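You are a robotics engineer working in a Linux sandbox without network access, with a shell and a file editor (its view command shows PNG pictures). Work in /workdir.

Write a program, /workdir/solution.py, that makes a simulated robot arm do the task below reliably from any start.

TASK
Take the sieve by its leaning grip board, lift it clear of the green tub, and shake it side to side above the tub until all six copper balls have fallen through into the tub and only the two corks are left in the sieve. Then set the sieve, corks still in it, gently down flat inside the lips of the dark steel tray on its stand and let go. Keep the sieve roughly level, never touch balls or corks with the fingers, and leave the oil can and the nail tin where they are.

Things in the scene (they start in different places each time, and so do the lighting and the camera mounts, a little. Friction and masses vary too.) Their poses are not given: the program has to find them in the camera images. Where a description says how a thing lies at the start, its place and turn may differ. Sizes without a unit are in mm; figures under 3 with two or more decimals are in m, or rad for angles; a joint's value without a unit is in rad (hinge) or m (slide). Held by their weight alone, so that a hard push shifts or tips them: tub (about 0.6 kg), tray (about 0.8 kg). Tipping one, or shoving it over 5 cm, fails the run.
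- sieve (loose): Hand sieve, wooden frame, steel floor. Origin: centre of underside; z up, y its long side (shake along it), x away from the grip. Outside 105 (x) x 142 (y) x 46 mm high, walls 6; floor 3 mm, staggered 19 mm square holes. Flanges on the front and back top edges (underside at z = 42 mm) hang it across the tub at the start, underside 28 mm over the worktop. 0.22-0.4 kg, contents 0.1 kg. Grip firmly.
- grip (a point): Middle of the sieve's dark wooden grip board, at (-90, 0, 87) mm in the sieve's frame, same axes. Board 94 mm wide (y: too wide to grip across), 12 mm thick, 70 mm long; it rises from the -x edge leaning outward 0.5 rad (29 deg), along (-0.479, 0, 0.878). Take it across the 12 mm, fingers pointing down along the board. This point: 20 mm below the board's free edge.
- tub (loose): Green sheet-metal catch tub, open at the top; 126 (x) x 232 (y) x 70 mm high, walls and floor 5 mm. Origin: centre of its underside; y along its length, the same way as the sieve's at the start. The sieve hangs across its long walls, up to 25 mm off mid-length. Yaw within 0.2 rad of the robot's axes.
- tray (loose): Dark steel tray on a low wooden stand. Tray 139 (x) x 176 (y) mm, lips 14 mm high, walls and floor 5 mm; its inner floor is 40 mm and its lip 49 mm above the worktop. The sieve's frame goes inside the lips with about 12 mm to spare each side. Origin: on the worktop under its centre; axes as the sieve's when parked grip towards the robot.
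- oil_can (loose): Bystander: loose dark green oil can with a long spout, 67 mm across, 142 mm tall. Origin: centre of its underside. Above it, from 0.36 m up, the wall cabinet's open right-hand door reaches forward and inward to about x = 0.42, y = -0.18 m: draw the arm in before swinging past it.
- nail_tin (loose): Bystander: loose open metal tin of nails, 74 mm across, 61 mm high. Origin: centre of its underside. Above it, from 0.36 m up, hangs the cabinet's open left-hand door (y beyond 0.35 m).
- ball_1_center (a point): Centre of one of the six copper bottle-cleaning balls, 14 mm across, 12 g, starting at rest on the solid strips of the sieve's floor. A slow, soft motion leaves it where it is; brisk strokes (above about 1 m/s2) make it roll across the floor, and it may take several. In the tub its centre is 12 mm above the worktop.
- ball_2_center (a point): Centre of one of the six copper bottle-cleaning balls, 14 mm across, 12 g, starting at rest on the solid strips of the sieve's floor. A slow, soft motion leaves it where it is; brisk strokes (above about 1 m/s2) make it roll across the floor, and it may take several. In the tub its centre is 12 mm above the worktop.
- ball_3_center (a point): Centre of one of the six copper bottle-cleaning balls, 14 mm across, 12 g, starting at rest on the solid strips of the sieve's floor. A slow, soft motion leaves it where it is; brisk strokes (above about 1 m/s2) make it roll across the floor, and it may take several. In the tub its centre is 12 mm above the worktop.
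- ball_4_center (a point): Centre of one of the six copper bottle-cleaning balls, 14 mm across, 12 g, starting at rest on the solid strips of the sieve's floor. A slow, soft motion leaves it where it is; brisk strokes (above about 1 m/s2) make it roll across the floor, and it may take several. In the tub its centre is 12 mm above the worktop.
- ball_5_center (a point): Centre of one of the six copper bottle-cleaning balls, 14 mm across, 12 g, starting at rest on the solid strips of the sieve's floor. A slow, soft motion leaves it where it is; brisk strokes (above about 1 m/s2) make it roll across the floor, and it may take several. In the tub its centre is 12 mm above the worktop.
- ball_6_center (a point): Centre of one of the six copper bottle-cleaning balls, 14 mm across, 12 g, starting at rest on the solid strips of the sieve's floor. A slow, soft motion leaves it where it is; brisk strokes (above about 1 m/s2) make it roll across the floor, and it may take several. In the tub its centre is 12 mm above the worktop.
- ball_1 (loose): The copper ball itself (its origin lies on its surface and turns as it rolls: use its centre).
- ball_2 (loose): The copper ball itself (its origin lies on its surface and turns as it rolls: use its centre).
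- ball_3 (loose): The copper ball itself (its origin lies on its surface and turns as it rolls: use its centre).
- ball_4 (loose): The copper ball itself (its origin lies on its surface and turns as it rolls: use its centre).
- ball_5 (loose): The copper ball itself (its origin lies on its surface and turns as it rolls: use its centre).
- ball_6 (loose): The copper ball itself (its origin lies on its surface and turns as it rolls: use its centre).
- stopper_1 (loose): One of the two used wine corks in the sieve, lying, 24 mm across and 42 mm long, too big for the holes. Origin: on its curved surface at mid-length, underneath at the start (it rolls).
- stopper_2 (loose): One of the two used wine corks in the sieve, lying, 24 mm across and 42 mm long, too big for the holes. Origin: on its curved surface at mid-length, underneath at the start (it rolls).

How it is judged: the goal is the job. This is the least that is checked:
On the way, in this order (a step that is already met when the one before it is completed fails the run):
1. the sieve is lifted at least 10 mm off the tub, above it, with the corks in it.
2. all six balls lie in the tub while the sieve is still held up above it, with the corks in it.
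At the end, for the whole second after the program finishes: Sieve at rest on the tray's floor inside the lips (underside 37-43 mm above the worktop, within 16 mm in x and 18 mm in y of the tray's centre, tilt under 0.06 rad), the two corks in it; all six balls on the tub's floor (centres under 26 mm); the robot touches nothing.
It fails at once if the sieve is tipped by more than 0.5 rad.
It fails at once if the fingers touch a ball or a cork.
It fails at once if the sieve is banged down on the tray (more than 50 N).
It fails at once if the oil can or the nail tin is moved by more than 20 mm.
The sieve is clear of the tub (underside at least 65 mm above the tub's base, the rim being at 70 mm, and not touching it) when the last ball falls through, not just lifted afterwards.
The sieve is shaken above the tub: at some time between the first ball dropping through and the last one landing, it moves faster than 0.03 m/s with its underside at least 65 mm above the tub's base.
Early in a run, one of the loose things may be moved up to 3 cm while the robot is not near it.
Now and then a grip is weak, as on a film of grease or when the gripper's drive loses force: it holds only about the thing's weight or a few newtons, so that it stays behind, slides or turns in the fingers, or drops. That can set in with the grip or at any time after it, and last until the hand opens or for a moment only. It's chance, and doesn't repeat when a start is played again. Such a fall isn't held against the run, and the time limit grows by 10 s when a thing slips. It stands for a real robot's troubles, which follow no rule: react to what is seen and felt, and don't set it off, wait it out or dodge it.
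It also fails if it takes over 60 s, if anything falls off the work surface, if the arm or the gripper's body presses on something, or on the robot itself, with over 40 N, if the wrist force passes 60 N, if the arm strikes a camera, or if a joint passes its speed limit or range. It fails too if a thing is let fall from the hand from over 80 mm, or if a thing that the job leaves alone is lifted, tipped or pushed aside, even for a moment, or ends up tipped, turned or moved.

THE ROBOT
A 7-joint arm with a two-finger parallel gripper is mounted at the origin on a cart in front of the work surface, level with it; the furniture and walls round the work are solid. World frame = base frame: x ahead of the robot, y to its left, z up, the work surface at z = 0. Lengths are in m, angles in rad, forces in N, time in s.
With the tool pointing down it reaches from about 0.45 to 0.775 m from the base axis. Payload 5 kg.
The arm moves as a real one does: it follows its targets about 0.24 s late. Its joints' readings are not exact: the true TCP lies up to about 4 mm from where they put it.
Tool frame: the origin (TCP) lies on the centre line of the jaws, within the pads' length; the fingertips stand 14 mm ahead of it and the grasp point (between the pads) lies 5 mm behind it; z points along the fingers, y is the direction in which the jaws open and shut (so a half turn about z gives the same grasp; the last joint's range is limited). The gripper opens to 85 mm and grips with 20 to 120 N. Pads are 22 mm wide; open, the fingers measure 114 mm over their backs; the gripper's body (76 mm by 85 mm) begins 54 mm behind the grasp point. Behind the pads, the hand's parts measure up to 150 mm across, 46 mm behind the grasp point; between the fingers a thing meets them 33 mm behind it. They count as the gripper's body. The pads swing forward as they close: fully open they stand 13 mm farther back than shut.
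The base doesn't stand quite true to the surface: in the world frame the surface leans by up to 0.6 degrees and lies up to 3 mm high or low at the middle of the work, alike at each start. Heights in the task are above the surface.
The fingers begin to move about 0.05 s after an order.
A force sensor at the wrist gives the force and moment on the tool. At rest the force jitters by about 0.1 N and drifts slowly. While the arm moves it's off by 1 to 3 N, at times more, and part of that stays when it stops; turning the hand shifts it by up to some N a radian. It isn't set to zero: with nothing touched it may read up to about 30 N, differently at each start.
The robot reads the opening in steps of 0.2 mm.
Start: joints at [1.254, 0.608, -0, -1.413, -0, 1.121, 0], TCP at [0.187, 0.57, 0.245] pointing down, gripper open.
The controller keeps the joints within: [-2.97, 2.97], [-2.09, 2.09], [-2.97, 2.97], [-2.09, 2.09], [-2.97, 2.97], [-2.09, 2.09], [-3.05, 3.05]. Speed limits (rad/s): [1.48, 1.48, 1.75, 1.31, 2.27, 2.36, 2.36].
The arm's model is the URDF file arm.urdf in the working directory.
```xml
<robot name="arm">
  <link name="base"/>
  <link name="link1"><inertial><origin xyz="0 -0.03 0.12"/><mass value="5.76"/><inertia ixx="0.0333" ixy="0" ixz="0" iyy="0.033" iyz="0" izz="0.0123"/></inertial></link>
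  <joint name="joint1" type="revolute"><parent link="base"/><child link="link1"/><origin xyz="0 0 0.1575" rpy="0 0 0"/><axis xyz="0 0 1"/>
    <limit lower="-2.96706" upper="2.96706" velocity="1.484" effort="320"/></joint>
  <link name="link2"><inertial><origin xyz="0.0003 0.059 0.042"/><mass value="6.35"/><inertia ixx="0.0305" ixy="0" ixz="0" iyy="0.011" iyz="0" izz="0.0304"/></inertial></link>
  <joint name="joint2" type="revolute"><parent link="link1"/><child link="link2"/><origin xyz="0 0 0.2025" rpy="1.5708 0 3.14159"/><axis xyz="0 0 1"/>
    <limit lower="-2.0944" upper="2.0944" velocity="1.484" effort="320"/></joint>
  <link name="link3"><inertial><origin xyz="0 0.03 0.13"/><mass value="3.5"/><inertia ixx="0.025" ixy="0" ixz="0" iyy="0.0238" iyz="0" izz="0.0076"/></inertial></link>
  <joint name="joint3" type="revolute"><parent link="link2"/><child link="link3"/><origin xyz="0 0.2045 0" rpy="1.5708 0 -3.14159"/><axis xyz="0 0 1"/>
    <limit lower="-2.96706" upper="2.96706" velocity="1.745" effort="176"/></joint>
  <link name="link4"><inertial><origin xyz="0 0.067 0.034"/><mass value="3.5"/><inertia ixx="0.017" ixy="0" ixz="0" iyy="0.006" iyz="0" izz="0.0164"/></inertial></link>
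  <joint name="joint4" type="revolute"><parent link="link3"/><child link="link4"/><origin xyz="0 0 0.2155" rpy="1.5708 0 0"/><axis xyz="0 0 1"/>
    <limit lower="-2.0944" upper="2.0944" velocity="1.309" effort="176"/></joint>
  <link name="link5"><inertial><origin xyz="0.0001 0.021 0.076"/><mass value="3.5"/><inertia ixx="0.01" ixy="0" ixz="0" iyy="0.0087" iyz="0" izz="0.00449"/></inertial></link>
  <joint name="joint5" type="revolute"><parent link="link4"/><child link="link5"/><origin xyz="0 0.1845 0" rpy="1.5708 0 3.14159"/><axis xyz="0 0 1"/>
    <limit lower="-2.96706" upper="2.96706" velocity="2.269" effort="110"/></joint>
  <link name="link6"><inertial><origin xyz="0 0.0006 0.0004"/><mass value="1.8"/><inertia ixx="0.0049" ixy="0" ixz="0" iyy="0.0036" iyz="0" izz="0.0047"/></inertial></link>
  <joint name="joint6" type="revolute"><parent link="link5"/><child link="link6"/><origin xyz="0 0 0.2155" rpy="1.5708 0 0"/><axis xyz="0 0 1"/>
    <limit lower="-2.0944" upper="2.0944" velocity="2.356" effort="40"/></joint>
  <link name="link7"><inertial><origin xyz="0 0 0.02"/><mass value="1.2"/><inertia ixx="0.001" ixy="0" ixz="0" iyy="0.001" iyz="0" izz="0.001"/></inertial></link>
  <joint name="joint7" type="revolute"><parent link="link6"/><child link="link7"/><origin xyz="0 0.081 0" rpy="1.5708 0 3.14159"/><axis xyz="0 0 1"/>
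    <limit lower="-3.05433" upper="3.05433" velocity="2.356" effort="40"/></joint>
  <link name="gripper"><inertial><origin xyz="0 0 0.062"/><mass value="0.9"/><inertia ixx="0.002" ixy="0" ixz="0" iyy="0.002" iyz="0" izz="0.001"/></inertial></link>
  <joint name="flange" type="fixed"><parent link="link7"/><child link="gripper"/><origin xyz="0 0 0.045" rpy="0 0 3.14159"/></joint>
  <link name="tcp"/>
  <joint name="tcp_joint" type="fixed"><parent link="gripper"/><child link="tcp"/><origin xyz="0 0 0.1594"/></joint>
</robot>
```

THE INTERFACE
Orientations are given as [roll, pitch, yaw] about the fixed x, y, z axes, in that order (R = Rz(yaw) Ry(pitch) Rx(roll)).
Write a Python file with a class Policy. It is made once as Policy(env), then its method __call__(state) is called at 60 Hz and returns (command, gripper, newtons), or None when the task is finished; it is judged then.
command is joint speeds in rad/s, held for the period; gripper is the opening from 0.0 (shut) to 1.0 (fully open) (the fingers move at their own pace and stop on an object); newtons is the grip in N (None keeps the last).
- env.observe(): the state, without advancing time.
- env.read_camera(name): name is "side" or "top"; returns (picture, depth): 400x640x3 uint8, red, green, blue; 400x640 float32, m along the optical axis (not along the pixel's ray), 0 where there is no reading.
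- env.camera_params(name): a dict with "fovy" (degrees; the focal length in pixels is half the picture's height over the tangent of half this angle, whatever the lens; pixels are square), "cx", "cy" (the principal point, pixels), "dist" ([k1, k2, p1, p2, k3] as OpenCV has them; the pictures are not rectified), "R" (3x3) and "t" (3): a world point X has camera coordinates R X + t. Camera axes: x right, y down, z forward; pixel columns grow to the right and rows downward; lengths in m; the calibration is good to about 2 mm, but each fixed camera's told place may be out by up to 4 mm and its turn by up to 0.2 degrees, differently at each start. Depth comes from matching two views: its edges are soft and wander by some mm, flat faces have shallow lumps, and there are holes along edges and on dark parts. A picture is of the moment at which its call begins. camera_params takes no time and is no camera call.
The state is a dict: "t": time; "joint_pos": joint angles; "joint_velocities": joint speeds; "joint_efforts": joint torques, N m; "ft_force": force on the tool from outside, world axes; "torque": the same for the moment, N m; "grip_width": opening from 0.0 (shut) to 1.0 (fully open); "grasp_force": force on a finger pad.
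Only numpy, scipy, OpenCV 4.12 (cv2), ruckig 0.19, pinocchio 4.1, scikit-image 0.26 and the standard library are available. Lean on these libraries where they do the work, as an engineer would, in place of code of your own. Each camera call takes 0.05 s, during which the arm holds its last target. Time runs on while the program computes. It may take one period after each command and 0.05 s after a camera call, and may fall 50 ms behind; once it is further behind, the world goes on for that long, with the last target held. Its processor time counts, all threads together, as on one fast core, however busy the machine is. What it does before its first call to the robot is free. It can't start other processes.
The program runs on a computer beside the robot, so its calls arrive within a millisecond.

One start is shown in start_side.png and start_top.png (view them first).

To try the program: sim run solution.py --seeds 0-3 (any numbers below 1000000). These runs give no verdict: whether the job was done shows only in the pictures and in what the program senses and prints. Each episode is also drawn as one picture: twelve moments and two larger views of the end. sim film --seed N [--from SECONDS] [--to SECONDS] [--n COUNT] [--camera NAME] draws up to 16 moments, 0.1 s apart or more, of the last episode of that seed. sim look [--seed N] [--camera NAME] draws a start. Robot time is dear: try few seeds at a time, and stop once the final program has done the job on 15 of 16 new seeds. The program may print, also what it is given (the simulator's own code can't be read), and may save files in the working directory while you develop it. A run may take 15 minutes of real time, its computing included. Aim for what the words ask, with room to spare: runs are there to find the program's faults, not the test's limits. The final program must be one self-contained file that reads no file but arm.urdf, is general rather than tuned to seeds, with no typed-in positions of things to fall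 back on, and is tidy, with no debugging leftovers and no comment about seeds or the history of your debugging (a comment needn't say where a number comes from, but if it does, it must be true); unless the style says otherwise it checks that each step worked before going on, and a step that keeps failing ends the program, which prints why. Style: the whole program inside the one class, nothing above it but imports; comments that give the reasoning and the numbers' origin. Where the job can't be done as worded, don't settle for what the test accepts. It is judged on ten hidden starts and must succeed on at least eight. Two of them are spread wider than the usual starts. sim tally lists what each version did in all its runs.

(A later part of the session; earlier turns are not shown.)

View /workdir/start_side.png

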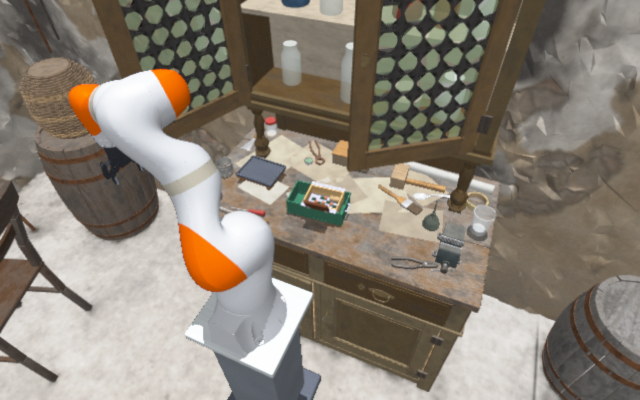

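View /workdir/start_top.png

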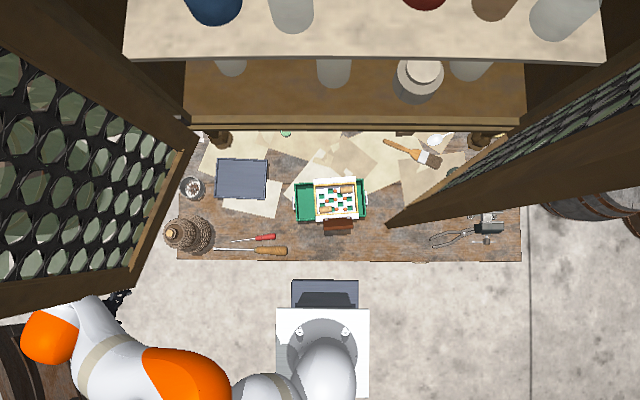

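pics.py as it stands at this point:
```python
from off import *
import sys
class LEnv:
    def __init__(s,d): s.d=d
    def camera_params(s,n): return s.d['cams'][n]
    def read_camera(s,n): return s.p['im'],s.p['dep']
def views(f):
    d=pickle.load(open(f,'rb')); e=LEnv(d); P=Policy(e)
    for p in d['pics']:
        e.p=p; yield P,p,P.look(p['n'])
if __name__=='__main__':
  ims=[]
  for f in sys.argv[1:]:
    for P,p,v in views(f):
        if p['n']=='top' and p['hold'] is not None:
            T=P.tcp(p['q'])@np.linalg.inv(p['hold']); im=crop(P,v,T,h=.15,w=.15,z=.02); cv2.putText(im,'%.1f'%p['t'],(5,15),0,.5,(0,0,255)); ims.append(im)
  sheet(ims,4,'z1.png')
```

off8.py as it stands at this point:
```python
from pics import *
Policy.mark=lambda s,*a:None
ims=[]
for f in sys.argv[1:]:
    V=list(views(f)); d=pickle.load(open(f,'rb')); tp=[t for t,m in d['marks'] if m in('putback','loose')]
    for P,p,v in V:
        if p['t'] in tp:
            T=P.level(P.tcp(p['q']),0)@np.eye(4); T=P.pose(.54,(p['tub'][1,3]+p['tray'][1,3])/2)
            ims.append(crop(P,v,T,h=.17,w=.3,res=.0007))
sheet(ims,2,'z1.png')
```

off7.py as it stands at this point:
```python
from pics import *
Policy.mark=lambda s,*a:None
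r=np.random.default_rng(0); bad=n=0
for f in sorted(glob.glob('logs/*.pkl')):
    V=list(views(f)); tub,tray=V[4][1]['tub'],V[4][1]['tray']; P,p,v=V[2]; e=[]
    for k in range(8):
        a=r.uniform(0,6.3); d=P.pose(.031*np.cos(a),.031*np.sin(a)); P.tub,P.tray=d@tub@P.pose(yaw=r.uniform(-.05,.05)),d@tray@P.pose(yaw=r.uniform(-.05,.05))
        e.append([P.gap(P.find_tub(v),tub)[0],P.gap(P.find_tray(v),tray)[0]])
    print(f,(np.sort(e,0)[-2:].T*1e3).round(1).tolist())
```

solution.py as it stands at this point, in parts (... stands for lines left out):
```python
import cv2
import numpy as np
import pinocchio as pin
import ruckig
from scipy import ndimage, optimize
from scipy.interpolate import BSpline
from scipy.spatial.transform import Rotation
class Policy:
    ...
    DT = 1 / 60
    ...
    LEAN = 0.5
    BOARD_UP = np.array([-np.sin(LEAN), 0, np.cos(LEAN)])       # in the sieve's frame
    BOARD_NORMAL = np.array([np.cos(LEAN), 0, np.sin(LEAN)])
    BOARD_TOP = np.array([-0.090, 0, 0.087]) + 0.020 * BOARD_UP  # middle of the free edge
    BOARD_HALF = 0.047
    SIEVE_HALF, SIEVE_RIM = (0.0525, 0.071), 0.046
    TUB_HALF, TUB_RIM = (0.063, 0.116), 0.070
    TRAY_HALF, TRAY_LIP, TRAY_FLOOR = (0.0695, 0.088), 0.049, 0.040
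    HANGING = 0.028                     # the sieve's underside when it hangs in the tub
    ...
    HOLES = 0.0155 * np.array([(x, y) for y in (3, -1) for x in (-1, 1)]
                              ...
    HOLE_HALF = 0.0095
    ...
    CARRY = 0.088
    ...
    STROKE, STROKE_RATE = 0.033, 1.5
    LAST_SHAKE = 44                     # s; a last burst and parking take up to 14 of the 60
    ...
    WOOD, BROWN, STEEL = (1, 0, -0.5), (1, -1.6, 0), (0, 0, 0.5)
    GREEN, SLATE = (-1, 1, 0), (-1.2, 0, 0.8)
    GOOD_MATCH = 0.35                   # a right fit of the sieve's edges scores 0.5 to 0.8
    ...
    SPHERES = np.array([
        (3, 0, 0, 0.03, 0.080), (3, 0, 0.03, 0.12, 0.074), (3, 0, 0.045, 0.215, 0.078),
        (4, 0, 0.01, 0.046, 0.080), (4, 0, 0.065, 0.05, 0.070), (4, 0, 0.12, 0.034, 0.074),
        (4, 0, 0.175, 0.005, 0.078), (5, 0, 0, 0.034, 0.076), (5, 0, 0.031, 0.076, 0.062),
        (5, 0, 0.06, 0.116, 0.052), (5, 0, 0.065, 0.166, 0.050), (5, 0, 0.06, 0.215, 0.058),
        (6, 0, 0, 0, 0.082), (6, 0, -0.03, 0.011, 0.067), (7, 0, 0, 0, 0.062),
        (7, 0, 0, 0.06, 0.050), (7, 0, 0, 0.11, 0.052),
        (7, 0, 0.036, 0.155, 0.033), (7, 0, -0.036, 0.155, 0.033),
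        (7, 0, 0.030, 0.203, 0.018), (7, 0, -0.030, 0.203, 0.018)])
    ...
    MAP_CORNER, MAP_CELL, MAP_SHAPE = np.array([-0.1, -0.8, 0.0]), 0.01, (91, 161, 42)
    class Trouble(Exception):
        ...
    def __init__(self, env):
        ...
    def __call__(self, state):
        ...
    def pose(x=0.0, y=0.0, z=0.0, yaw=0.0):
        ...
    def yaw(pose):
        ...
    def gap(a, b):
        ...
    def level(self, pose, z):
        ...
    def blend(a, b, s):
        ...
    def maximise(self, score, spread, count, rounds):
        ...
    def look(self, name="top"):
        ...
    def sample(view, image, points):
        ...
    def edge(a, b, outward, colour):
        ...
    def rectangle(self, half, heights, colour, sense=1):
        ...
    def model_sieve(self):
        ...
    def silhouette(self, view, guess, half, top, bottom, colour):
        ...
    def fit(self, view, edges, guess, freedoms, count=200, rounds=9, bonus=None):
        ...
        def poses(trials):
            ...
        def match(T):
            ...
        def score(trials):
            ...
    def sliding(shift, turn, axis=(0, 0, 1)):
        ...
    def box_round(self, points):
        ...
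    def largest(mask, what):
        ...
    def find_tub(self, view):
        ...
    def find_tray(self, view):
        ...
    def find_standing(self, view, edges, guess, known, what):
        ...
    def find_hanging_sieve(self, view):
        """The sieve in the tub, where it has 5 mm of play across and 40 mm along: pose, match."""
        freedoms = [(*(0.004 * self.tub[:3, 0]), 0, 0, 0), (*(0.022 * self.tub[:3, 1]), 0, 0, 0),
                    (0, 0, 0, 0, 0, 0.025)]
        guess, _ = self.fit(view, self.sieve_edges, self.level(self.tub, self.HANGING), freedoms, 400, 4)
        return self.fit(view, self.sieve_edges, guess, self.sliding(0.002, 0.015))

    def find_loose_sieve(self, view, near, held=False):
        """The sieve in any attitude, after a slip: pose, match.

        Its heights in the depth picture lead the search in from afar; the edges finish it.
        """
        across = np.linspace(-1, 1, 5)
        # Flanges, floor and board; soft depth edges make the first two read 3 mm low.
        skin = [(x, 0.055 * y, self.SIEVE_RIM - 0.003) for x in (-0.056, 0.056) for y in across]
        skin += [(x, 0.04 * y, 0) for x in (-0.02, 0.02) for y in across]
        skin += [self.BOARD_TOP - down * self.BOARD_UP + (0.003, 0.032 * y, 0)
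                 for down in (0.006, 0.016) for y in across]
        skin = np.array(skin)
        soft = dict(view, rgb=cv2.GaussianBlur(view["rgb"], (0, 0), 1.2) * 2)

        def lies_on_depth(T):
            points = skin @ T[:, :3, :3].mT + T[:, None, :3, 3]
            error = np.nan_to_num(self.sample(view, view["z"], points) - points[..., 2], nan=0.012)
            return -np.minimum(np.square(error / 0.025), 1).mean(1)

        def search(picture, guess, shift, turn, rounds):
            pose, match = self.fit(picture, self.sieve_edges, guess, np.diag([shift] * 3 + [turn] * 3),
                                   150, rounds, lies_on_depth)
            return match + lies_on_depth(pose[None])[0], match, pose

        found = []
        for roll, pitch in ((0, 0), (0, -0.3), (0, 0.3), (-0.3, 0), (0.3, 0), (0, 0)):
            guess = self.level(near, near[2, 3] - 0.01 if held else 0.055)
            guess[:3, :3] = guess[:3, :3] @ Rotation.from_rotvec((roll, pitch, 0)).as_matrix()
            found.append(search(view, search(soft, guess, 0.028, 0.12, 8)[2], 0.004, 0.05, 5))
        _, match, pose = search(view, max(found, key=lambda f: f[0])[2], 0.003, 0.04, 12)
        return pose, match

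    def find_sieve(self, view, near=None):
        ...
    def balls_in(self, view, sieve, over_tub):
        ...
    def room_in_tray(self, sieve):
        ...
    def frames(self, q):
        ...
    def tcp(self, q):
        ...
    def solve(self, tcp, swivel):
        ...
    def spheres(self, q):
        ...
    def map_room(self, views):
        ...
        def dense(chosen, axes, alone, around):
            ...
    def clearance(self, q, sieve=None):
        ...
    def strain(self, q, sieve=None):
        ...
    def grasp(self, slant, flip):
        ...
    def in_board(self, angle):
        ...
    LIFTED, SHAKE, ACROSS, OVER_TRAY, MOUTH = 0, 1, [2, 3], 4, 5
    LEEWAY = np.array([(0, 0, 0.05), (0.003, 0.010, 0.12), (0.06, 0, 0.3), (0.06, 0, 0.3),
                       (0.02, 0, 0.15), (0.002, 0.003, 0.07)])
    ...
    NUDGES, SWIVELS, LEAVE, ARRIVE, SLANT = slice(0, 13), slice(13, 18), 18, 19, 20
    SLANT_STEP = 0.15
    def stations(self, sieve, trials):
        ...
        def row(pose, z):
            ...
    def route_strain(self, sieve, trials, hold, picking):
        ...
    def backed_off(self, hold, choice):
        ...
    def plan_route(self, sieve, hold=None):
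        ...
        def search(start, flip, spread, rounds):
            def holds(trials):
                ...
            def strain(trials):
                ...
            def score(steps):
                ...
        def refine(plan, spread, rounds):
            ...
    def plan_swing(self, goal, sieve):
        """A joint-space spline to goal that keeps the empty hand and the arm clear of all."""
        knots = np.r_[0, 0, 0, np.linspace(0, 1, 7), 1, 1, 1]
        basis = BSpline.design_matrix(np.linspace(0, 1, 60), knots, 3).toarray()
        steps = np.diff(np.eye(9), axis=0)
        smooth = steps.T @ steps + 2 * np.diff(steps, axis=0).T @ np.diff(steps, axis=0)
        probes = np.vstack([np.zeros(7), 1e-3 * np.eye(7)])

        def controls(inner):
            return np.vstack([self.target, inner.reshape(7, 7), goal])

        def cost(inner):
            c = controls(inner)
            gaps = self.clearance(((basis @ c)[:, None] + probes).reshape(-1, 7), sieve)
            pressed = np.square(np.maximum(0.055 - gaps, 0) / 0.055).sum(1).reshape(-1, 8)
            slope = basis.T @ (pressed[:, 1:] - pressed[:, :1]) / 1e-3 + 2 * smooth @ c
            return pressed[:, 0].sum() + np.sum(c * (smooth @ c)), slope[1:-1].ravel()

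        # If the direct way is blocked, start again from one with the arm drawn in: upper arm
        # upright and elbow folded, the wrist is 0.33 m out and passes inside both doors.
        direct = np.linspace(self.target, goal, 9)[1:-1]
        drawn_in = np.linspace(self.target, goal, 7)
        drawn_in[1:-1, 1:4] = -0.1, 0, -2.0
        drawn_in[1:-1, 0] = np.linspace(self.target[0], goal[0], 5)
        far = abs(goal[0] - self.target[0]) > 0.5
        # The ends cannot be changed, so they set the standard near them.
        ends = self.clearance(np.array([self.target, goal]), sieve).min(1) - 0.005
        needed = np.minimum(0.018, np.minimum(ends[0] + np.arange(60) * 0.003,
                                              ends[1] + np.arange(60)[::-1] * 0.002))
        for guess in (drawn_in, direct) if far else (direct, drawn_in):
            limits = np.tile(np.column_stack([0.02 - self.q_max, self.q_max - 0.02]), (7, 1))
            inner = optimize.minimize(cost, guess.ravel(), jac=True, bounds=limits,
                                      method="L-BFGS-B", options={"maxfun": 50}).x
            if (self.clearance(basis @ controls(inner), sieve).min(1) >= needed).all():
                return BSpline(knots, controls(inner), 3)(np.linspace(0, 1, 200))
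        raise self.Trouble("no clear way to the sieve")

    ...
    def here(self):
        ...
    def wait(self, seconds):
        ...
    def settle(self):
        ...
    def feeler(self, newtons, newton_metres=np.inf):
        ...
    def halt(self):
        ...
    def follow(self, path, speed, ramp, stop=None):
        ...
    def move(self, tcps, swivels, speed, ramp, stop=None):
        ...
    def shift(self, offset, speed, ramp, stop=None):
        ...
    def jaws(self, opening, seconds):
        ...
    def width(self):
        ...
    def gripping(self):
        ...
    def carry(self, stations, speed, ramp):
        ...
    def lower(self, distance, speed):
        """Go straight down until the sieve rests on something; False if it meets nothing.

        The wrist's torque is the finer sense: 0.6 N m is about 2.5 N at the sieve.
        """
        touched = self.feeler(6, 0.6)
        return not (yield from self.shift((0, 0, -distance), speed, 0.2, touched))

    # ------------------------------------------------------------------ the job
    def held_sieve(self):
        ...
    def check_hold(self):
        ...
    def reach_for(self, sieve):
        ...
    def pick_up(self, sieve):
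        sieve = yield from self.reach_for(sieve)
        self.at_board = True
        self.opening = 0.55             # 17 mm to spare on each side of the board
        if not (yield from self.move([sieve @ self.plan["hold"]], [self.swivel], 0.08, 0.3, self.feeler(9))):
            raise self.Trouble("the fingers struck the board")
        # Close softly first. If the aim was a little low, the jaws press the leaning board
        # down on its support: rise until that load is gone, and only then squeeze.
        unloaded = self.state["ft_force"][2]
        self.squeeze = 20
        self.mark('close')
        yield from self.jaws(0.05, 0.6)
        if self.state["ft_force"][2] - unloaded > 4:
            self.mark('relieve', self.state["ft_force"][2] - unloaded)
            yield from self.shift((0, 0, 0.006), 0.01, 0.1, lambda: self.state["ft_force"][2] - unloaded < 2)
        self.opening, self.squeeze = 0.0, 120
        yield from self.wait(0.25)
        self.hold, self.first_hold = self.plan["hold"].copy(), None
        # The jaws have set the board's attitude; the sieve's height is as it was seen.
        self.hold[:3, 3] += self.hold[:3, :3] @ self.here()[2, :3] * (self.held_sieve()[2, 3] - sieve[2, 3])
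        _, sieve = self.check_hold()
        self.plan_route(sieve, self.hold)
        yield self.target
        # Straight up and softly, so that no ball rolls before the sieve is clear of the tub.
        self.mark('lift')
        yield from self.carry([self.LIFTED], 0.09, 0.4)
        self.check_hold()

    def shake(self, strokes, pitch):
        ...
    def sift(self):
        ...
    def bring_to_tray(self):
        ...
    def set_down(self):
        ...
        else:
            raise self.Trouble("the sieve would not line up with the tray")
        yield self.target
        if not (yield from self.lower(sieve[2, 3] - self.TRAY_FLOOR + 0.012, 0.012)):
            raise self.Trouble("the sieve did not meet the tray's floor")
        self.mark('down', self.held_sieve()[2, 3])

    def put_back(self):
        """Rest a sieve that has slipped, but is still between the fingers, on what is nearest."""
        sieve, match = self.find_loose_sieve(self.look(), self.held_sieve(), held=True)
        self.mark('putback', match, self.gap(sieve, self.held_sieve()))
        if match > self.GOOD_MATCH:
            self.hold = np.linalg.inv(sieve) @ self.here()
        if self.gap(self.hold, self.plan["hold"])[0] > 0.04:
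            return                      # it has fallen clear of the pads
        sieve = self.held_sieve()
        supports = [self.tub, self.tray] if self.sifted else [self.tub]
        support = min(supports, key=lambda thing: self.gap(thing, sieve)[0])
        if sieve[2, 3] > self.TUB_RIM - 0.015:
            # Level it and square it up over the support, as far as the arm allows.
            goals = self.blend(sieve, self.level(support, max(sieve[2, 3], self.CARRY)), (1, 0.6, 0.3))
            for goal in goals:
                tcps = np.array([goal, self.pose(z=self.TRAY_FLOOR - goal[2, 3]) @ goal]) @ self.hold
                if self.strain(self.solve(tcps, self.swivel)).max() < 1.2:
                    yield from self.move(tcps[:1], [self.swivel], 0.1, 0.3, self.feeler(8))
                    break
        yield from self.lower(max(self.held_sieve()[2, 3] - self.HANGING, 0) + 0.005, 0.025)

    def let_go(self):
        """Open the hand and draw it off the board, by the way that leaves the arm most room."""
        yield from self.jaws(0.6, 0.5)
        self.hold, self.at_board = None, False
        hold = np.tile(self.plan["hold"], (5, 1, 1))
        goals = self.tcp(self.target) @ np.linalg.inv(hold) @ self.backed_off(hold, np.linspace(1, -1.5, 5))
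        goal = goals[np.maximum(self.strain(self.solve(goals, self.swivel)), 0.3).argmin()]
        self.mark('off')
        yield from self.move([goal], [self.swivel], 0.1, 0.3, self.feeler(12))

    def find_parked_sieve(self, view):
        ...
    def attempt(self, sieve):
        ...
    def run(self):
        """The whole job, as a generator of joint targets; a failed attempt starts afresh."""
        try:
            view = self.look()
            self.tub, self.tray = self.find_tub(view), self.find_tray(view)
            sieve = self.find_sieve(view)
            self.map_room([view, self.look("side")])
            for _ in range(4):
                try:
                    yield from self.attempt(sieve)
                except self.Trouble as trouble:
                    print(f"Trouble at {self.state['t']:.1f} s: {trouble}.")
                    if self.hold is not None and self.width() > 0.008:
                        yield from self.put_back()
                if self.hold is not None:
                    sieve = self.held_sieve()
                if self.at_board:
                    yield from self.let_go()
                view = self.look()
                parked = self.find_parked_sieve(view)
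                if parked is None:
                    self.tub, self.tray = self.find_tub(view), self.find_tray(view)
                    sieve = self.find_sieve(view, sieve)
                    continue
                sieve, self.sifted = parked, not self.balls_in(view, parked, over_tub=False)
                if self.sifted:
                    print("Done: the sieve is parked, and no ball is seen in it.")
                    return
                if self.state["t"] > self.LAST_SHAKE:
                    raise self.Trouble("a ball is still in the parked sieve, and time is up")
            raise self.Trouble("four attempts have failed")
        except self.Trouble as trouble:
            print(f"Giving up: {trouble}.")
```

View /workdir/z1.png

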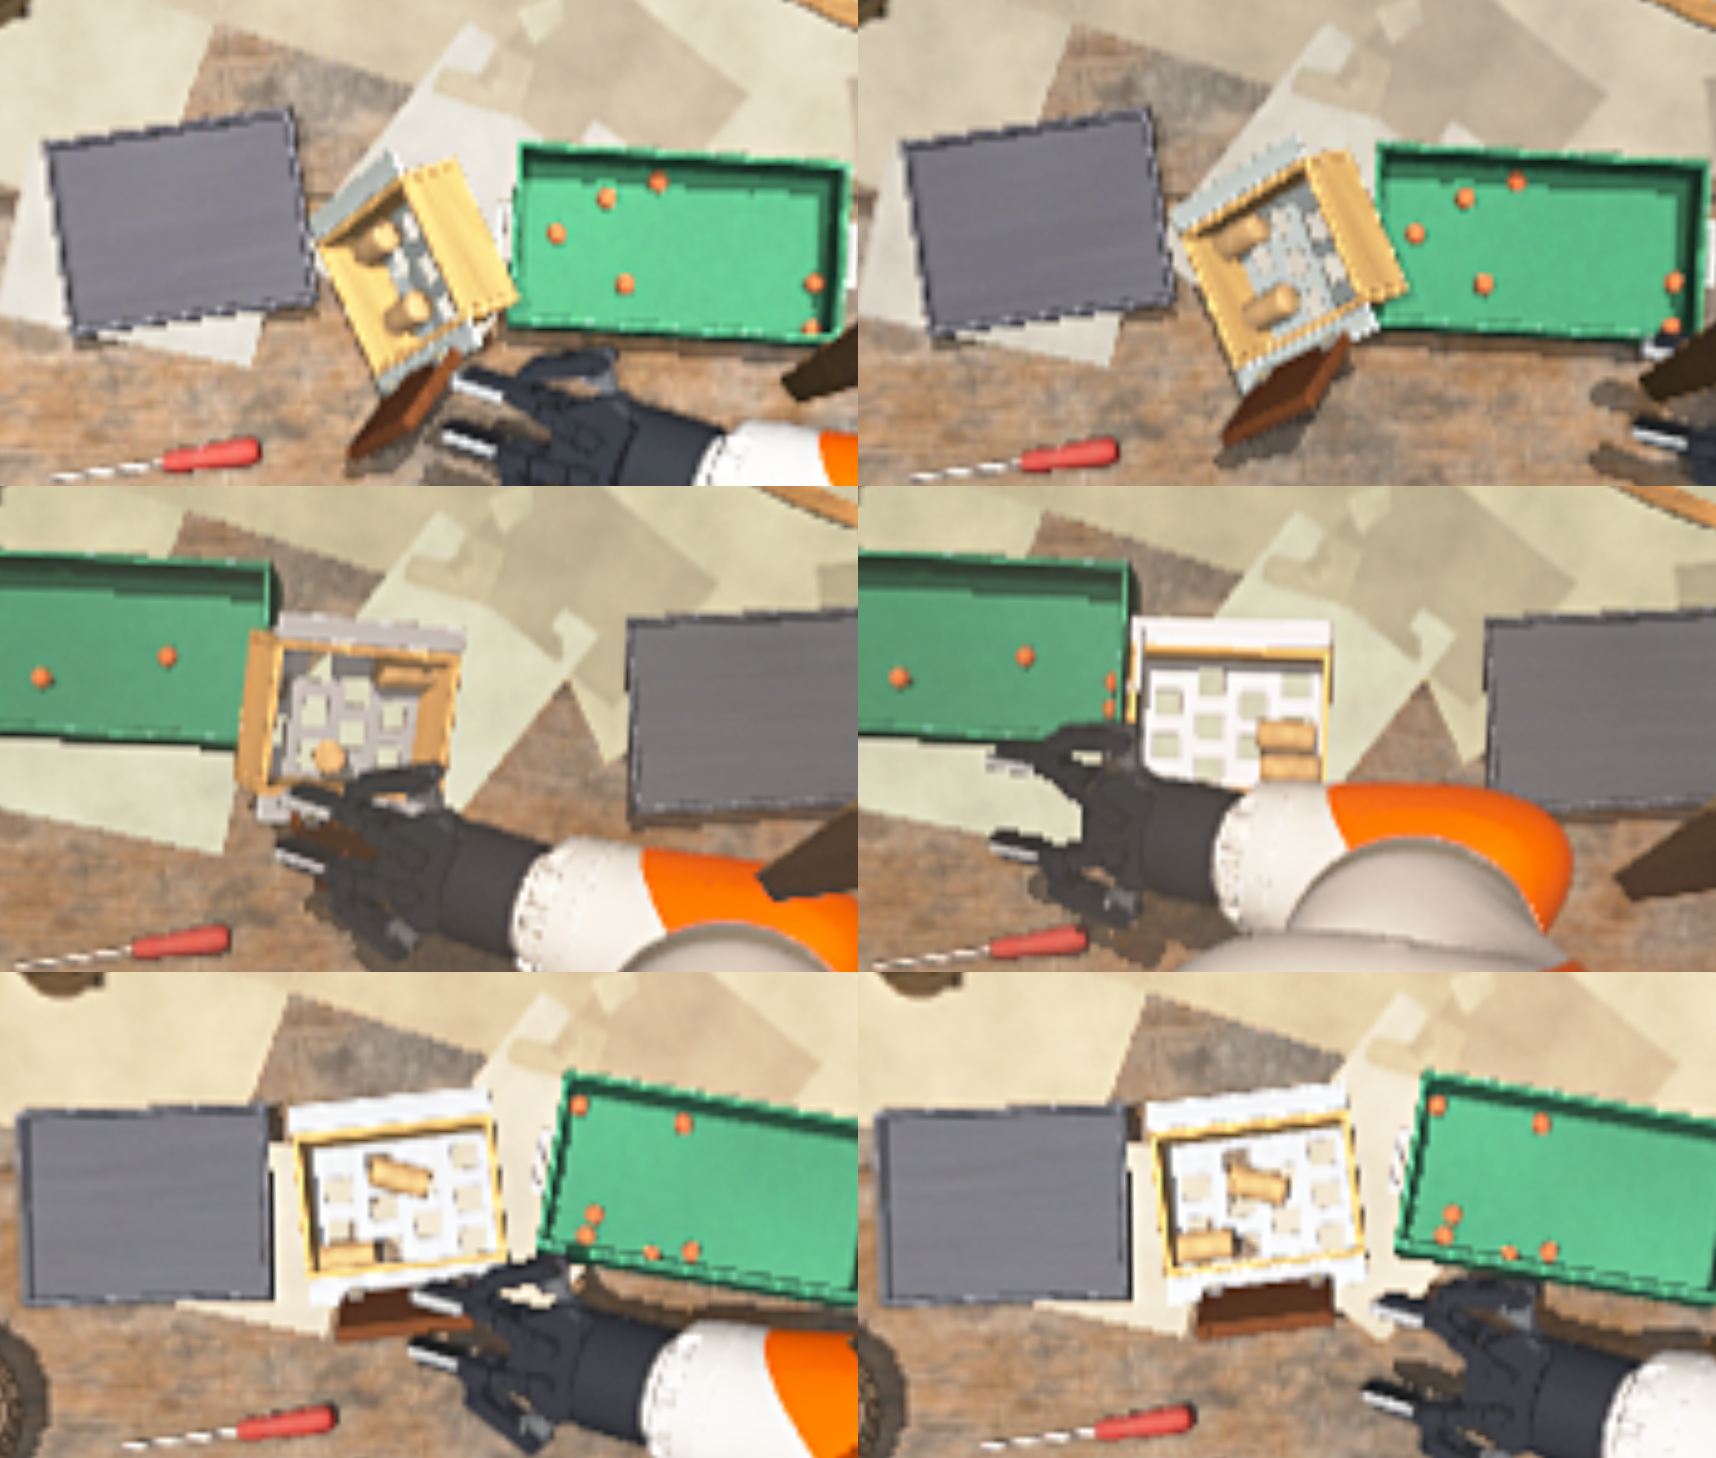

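```bash
cd /workdir; python3 - <<'E'
s=open('part1.py').read()
s=s.replace("""        found = []
        for roll, pitch in ((0, 0), (0, -0.3), (0, 0.3), (-0.3, 0), (0.3, 0), (0, 0)):
            guess = self.level(near, near[2, 3] - 0.01 if held else 0.055)
""","""        # It may have fallen some way off: start from the middle of the pale wood and cork.
        red, green, blue = view["rgb"].transpose(2, 0, 1)
        wood = view["points"][(red - blue > 70) & (green > 0.7 * red) & (abs(view["z"] - 0.085) < 0.065)]
        wood = wood[(abs(wood[:, :2] - near[:2, 3]) < (0.1, 0.2)).all(1)]
        middle = np.median(wood, 0) - (0, 0, 0.025) if len(wood) > 60 else near[:3, 3]
        found = []
        for roll, pitch in ((0, 0), (0, -0.3), (0, 0.3), (-0.35, 0), (0.35, 0), (0, 0)):
            guess = self.pose(*middle, self.yaw(near))
""").replace("near, held=False):","near):").replace("search(soft, guess, 0.028, 0.12, 8)","search(soft, guess, 0.018, 0.16, 8)")
open('part1.py','w').write(s)
s=open('part2.py').read()
s=s.replace("""        for guess in (drawn_in, direct) if far else (direct, drawn_in):
""","""        if (self.clearance(np.linspace(self.target, goal, 60), sieve).min(1) >= needed).all():
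            return np.linspace(self.target, goal, 60)
        for guess in (drawn_in, direct) if far else (direct, drawn_in):
""")
s=s.replace('"""A joint-space spline to goal that keeps the empty hand and the arm clear of all."""','"""A joint path to goal, straight or a spline, that keeps the arm and empty hand clear."""')
open('part2.py','w').write(s)
s=open('part3.py').read()
a=s.index("    def put_back(");b=s.index("    def let_go(")
s=s[:a]+'''    def put_back(self):
        """Rest a sieve that has slipped, but is still between the fingers, on what is nearest."""
        if self.hold is None or self.width() < 0.008 or self.state["grasp_force"] < 1:
            return
        sieve, match = self.find_loose_sieve(self.look(), self.held_sieve())
        self.mark('putback', match, self.gap(sieve, self.held_sieve()))
        if match > self.GOOD_MATCH:
            self.hold = np.linalg.inv(sieve) @ self.here()
        if match > self.GOOD_MATCH and sieve[2, 3] > self.TUB_RIM - 0.015:
            supports = [self.tub, self.tray] if self.sifted else [self.tub]
            support = min(supports, key=lambda thing: self.gap(thing, sieve)[0])
            # Level it and square it up over the support, as far as the arm allows.
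            for goal in self.blend(sieve, self.level(support, self.CARRY), (1, 0.6, 0.3)):
                tcps = np.array([goal, self.pose(z=self.TRAY_FLOOR - goal[2, 3]) @ goal]) @ self.hold
                if self.strain(self.solve(tcps, self.swivel)).max() < 1.4:
                    bumped = self.feeler(8)
                    yield from self.move(tcps[:1], [self.swivel], 0.1, 0.3,
                                         lambda: bumped() or self.width() < 0.008)
                    break
        if self.width() > 0.008:
            yield from self.lower(max(self.held_sieve()[2, 3] - self.HANGING, 0) + 0.005, 0.025)

'''+s[b:]
s=s.replace("""                    if self.hold is not None and self.width() > 0.008:
                        yield from self.put_back()
""","""                    yield from self.put_back()
""")
s=s.replace("""        yield from self.jaws(0.6, 0.5)
""","""        self.squeeze = 20
        yield from self.jaws(0.6, 0.5)
""")
s=s.replace("""        touched = self.feeler(6, 0.6)
        return not (yield from self.shift((0, 0, -distance), speed, 0.2, touched))
""","""        touched = self.feeler(6, 0.6)
        return not (yield from self.shift((0, 0, -distance), speed, 0.2,
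                                          lambda: touched() or self.width() < 0.008))
""").replace('"""Go straight down until the sieve rests on something; False if it meets nothing.','"""Go straight down until the sieve rests, or is lost; False if it meets nothing.')
open('part3.py','w').write(s)
E
cat part[123].py > solution.py
cat > off8.py <<'E'
from pics import *
from scipy.spatial.transform import Rotation
Policy.mark=lambda s,*a:None
np.set_printoptions(linewidth=220,suppress=True,precision=3)
for f in sorted(glob.glob('logs/*.pkl')):
    V=list(views(f)); d=pickle.load(open(f,'rb')); tp=[t for t,m in d['marks'] if m in('putback','loose')]; near=None
    for P,p,v in V:
        if p['hold'] is not None and p['t'] in tp: near=P.tcp(p['q'])@np.linalg.inv(p['hold'])
        if p['t'] in tp and near is not None:
            t=time.time(); r=[P.find_loose_sieve(v,near) for _ in range(3)]; T=r[0][0]
            print(f,round(p['t'],1),np.array([x[1] for x in r]),T[:3,3],Rotation.from_matrix(T[:3,:3]).as_rotvec(),np.array(P.gap(T,r[1][0])),round((time.time()-t)/3,2))
E
OMP_NUM_THREADS=1 python3 off8.py
cat > eff.py <<'E'
import pickle,glob,sys,numpy as np,pinocchio as pin,cv2
from scipy.ndimage import gaussian_filter1d as G
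m=pin.buildModelFromUrdf('arm.urdf');dt=m.createData()
np.set_printoptions(linewidth=220,suppress=True,precision=1)
ims=[]
for f in sys.argv[1:]:
    L=pickle.load(open(f,'rb'))['log']; t=L[:,0]; q=L[:,1:8]; v=G(np.gradient(q,t,axis=0),2,axis=0); a=np.gradient(v,t,axis=0)
    r=G(L[:,23:30]-np.array([pin.rnea(m,dt,*x).copy() for x in zip(q,v,a)]),3,axis=0)
    k=abs(r[:,:4]).argmax(0); print(f,abs(r[:,:4]).max(0),t[k],'first 2.5s',abs(r[t<2.5,:4]).max(0))
    im=np.full((150,1500,3),255,np.uint8)
    for j,c in enumerate([(0,0,255),(0,160,0),(255,0,0),(0,160,255)]): cv2.polylines(im,[np.c_[t*40,75-r[:,j]*4].astype(np.int32)],False,c)
    cv2.putText(im,f,(1300,15),0,.4,(0,0,0)); ims.append(im)
cv2.imwrite('z1.png',np.vstack(ims[:8]))
E
python3 eff.py logs/60636667.pkl logs/19435038.pkl logs/41523112.pkl logs/84860679.pkl logs/*.pkl
```

View /workdir/z1.png

```text
logs/15235877.pkl 20.3 [0.236 0.087 0.088] [0.536 0.075 0.047] [ 0.005  0.131 -0.087] [0.02  0.313] 0.62
logs/15235877.pkl 27.6 [0.288 0.293 0.293] [0.531 0.061 0.021] [-0.036  0.482 -0.036] [0.003 0.063] 0.61
logs/19435038.pkl 20.4 [0.69  0.689 0.689] [ 0.6   -0.115  0.07 ] [-0.058  0.109  0.029] [0.    0.002] 0.42
logs/19435038.pkl 26.4 [0.724 0.725 0.724] [ 0.61  -0.111  0.026] [0.014 0.006 0.088] [0.    0.005] 0.47
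logs/34904150.pkl 20.9 [0.64  0.651 0.651] [0.531 0.027 0.074] [-0.016  0.015 -0.049] [0.001 0.022] 0.6
logs/34904150.pkl 27.0 [0.671 0.67  0.67 ] [ 0.55  -0.036  0.027] [ 0.003  0.011 -0.148] [0.    0.006] 0.57
logs/34906019.pkl 17.6 [0.579 0.576 0.577] [0.626 0.092 0.076] [-0.051  0.014 -0.315] [0.    0.005] 0.56
logs/34906019.pkl 23.9 [0.65  0.651 0.651] [0.591 0.182 0.027] [ 0.014  0.033 -0.184] [0.    0.003] 0.57
logs/34919416.pkl 10.1 [0.668 0.668 0.668] [ 0.595 -0.086  0.027] [ 0.006  0.003 -0.101] [0.    0.003] 0.57
logs/34919416.pkl 10.1 [0.664 0.664 0.663] [ 0.595 -0.086  0.027] [-0.007 -0.005 -0.104] [0.    0.003] 0.57
logs/34919416.pkl 13.0 [0.686 0.685 0.685] [ 0.594 -0.087  0.026] [-0.007  0.005 -0.097] [0.    0.001] 0.57
logs/34919416.pkl 28.4 [0.69  0.693 0.692] [ 0.564 -0.035  0.07 ] [-0.001  0.094 -0.269] [0.001 0.002] 0.57
logs/34919416.pkl 33.5 [0.714 0.714 0.715] [ 0.599 -0.071  0.024] [-0.012 -0.001 -0.101] [0.    0.002] 0.58
logs/42779252.pkl 20.2 [0.646 0.647 0.647] [0.565 0.076 0.071] [-0.01   0.087 -0.104] [0.    0.001] 0.61
logs/42779252.pkl 26.5 [0.72  0.72  0.715] [0.578 0.003 0.026] [-0.006  0.019 -0.225] [0.    0.003] 0.58
logs/45904661.pkl 13.6 [0.651 0.652 0.652] [ 0.596 -0.033  0.026] [-0.018  0.029 -0.118] [0.    0.001] 0.58
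logs/45904661.pkl 14.4 [0.662 0.663 0.662] [ 0.596 -0.034  0.027] [-0.029  0.011 -0.121] [0.    0.005] 0.5
logs/52103840.pkl 21.1 [0.065 0.306 0.064] [0.507 0.016 0.044] [-0.114 -0.022  0.036] [0.029 0.968] 0.6
logs/52103840.pkl 28.7 [0.363 0.363 0.362] [0.528 0.025 0.044] [-0.666 -0.111  0.386] [0.    0.001] 0.6
logs/55954168.pkl 20.7 [0.583 0.584 0.582] [0.529 0.035 0.071] [-0.055  0.029 -0.111] [0.    0.001] 0.56
logs/55954168.pkl 27.3 [0.63  0.63  0.629] [ 0.519 -0.076  0.025] [ 0.01   0.024 -0.153] [0.    0.001] 0.56
logs/73266568.pkl 14.9 [0.651 0.652 0.654] [0.559 0.062 0.08 ] [-0.05   0.014 -0.137] [0.    0.002] 0.42
logs/73266568.pkl 20.9 [0.668 0.668 0.667] [0.555 0.08  0.027] [ 0.003  0.017 -0.06 ] [0.    0.001] 0.43
logs/83187199.pkl 12.9 [0.567 0.568 0.568] [0.55  0.225 0.031] [0.023 0.02  0.086] [0.    0.003] 0.56
logs/83187199.pkl 13.7 [0.559 0.557 0.559] [0.551 0.224 0.028] [-0.006  0.004  0.083] [0.001 0.003] 0.56
logs/90509140.pkl 20.7 [0.55  0.551 0.551] [0.55  0.118 0.004] [0.028 0.047 0.118] [0.    0.003] 0.57
logs/90509140.pkl 23.1 [0.628 0.627 0.629] [0.555 0.117 0.003] [0.005 0.007 0.117] [0.    0.001] 0.58
logs/92990949.pkl 22.3 [0.587 0.587 0.587] [ 0.486 -0.053  0.079] [-0.067  0.09  -0.176] [0.    0.001] 0.61
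logs/60636667.pkl [23.4 11.3  8.9  3.1] [7.1 7.1 7.1 1.8] first 2.5s [18.3 10.3  5.8  3.1]
logs/19435038.pkl [20.2 18.1  6.5 10. ] [ 7.1 28.3  7.  17.9] first 2.5s [18.1 10.6  5.7  2.9]
logs/41523112.pkl [21.4 10.7  8.7  5.4] [ 7.1  3.6 21.5  7. ] first 2.5s [18.6  9.9  5.8  3. ]
logs/84860679.pkl [18.8 12.9 10.3  3.9] [19.6  5.9  5.8 19.6] first 2.5s [17.5  3.7  4.7  3.5]
logs/15235877.pkl [28.9 15.8  7.5  3.7] [20.1  5.6  5.6  2.4] first 2.5s [17.7  5.7  5.2  3.7]
logs/19435038.pkl [20.2 18.1  6.5 10. ] [ 7.1 28.3  7.  17.9] first 2.5s [18.1 10.6  5.7  2.9]
logs/34904150.pkl [22.9 11.   7.7  7.3] [ 7.   7.   7.  20.6] first 2.5s [18.6  9.9  5.8  3.1]
logs/34906019.pkl [23.  17.5  9.6  5. ] [17.4 25.6 32.8 32.8] first 2.5s [17.5  4.5  4.6  3.5]
logs/34919416.pkl [25.1 12.7 16.7 13.9] [28.1  6.6 28.1 28.1] first 2.5s [18.8 10.1  5.9  3. ]
logs/36811711.pkl [18.2 10.6  5.8  3.1] [2.2 4.  2.3 2. ] first 2.5s [18.2 10.3  5.8  3.1]
logs/41523112.pkl [21.4 10.7  8.7  5.4] [ 7.1  3.6 21.5  7. ] first 2.5s [18.6  9.9  5.8  3. ]
logs/41638200.pkl [17.1 22.7  5.5  9.2] [ 1.8  6.9  1.8 17.7] first 2.5s [17.1 10.5  5.5  1.4]
logs/42779252.pkl [20.8 12.1 11.1  5.2] [34.7 34.7 34.7 20. ] first 2.5s [18.5 10.1  5.8  3. ]
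logs/42785020.pkl [17.8 14.9 12.   3.5] [ 2.  21.   5.6  1.9] first 2.5s [17.8  6.8  5.   3.5]
logs/45904661.pkl [18.5 10.2  8.7 10.5] [ 1.8  3.5  6.4 16.3] first 2.5s [18.5 10.1  5.8  3. ]
logs/51678729.pkl [21.2 12.5  8.   8.8] [ 6.6 20.3 20.3 17.8] first 2.5s [17.3 11.2  5.6  3.7]
logs/51689880.pkl [18.  17.9  9.1  4.2] [1.9 5.2 5.2 2.2] first 2.5s [18.   6.9  5.6  4.2]
logs/52103840.pkl [34.7 10.4 14.2  8.6] [20.9  3.6 20.9 17.7] first 2.5s [18.3 10.2  5.6  1.5]
logs/55954168.pkl [33.  12.7 13.1  7. ] [20.5 29.  20.1 29.1] first 2.5s [18.4  9.6  5.8  3. ]
logs/60636667.pkl [23.4 11.3  8.9  3.1] [7.1 7.1 7.1 1.8] first 2.5s [18.3 10.3  5.8  3.1]
logs/73266568.pkl [19.6 10.4  7.   5.5] [22.6  3.8 22.6 22.6] first 2.5s [18.2 10.2  5.8  3.1]
logs/83187199.pkl [23.3 14.  11.4  5. ] [30.  15.8 30.   5.6] first 2.5s [17.7  7.3  5.4  4.1]
logs/84860679.pkl [18.8 12.9 10.3  3.9] [19.6  5.9  5.8 19.6] first 2.5s [17.5  3.7  4.7  3.5]
logs/90509140.pkl [34.8 10.4 17.2  9. ] [20.6  6.6 31.8 32.2] first 2.5s [18.8 10.1  5.9  3.1]
logs/92990949.pkl [18.  15.2  7.9  4.4] [ 2.1  6.9 22.1  2.4] first 2.5s [18.   8.   6.   4.4]
```

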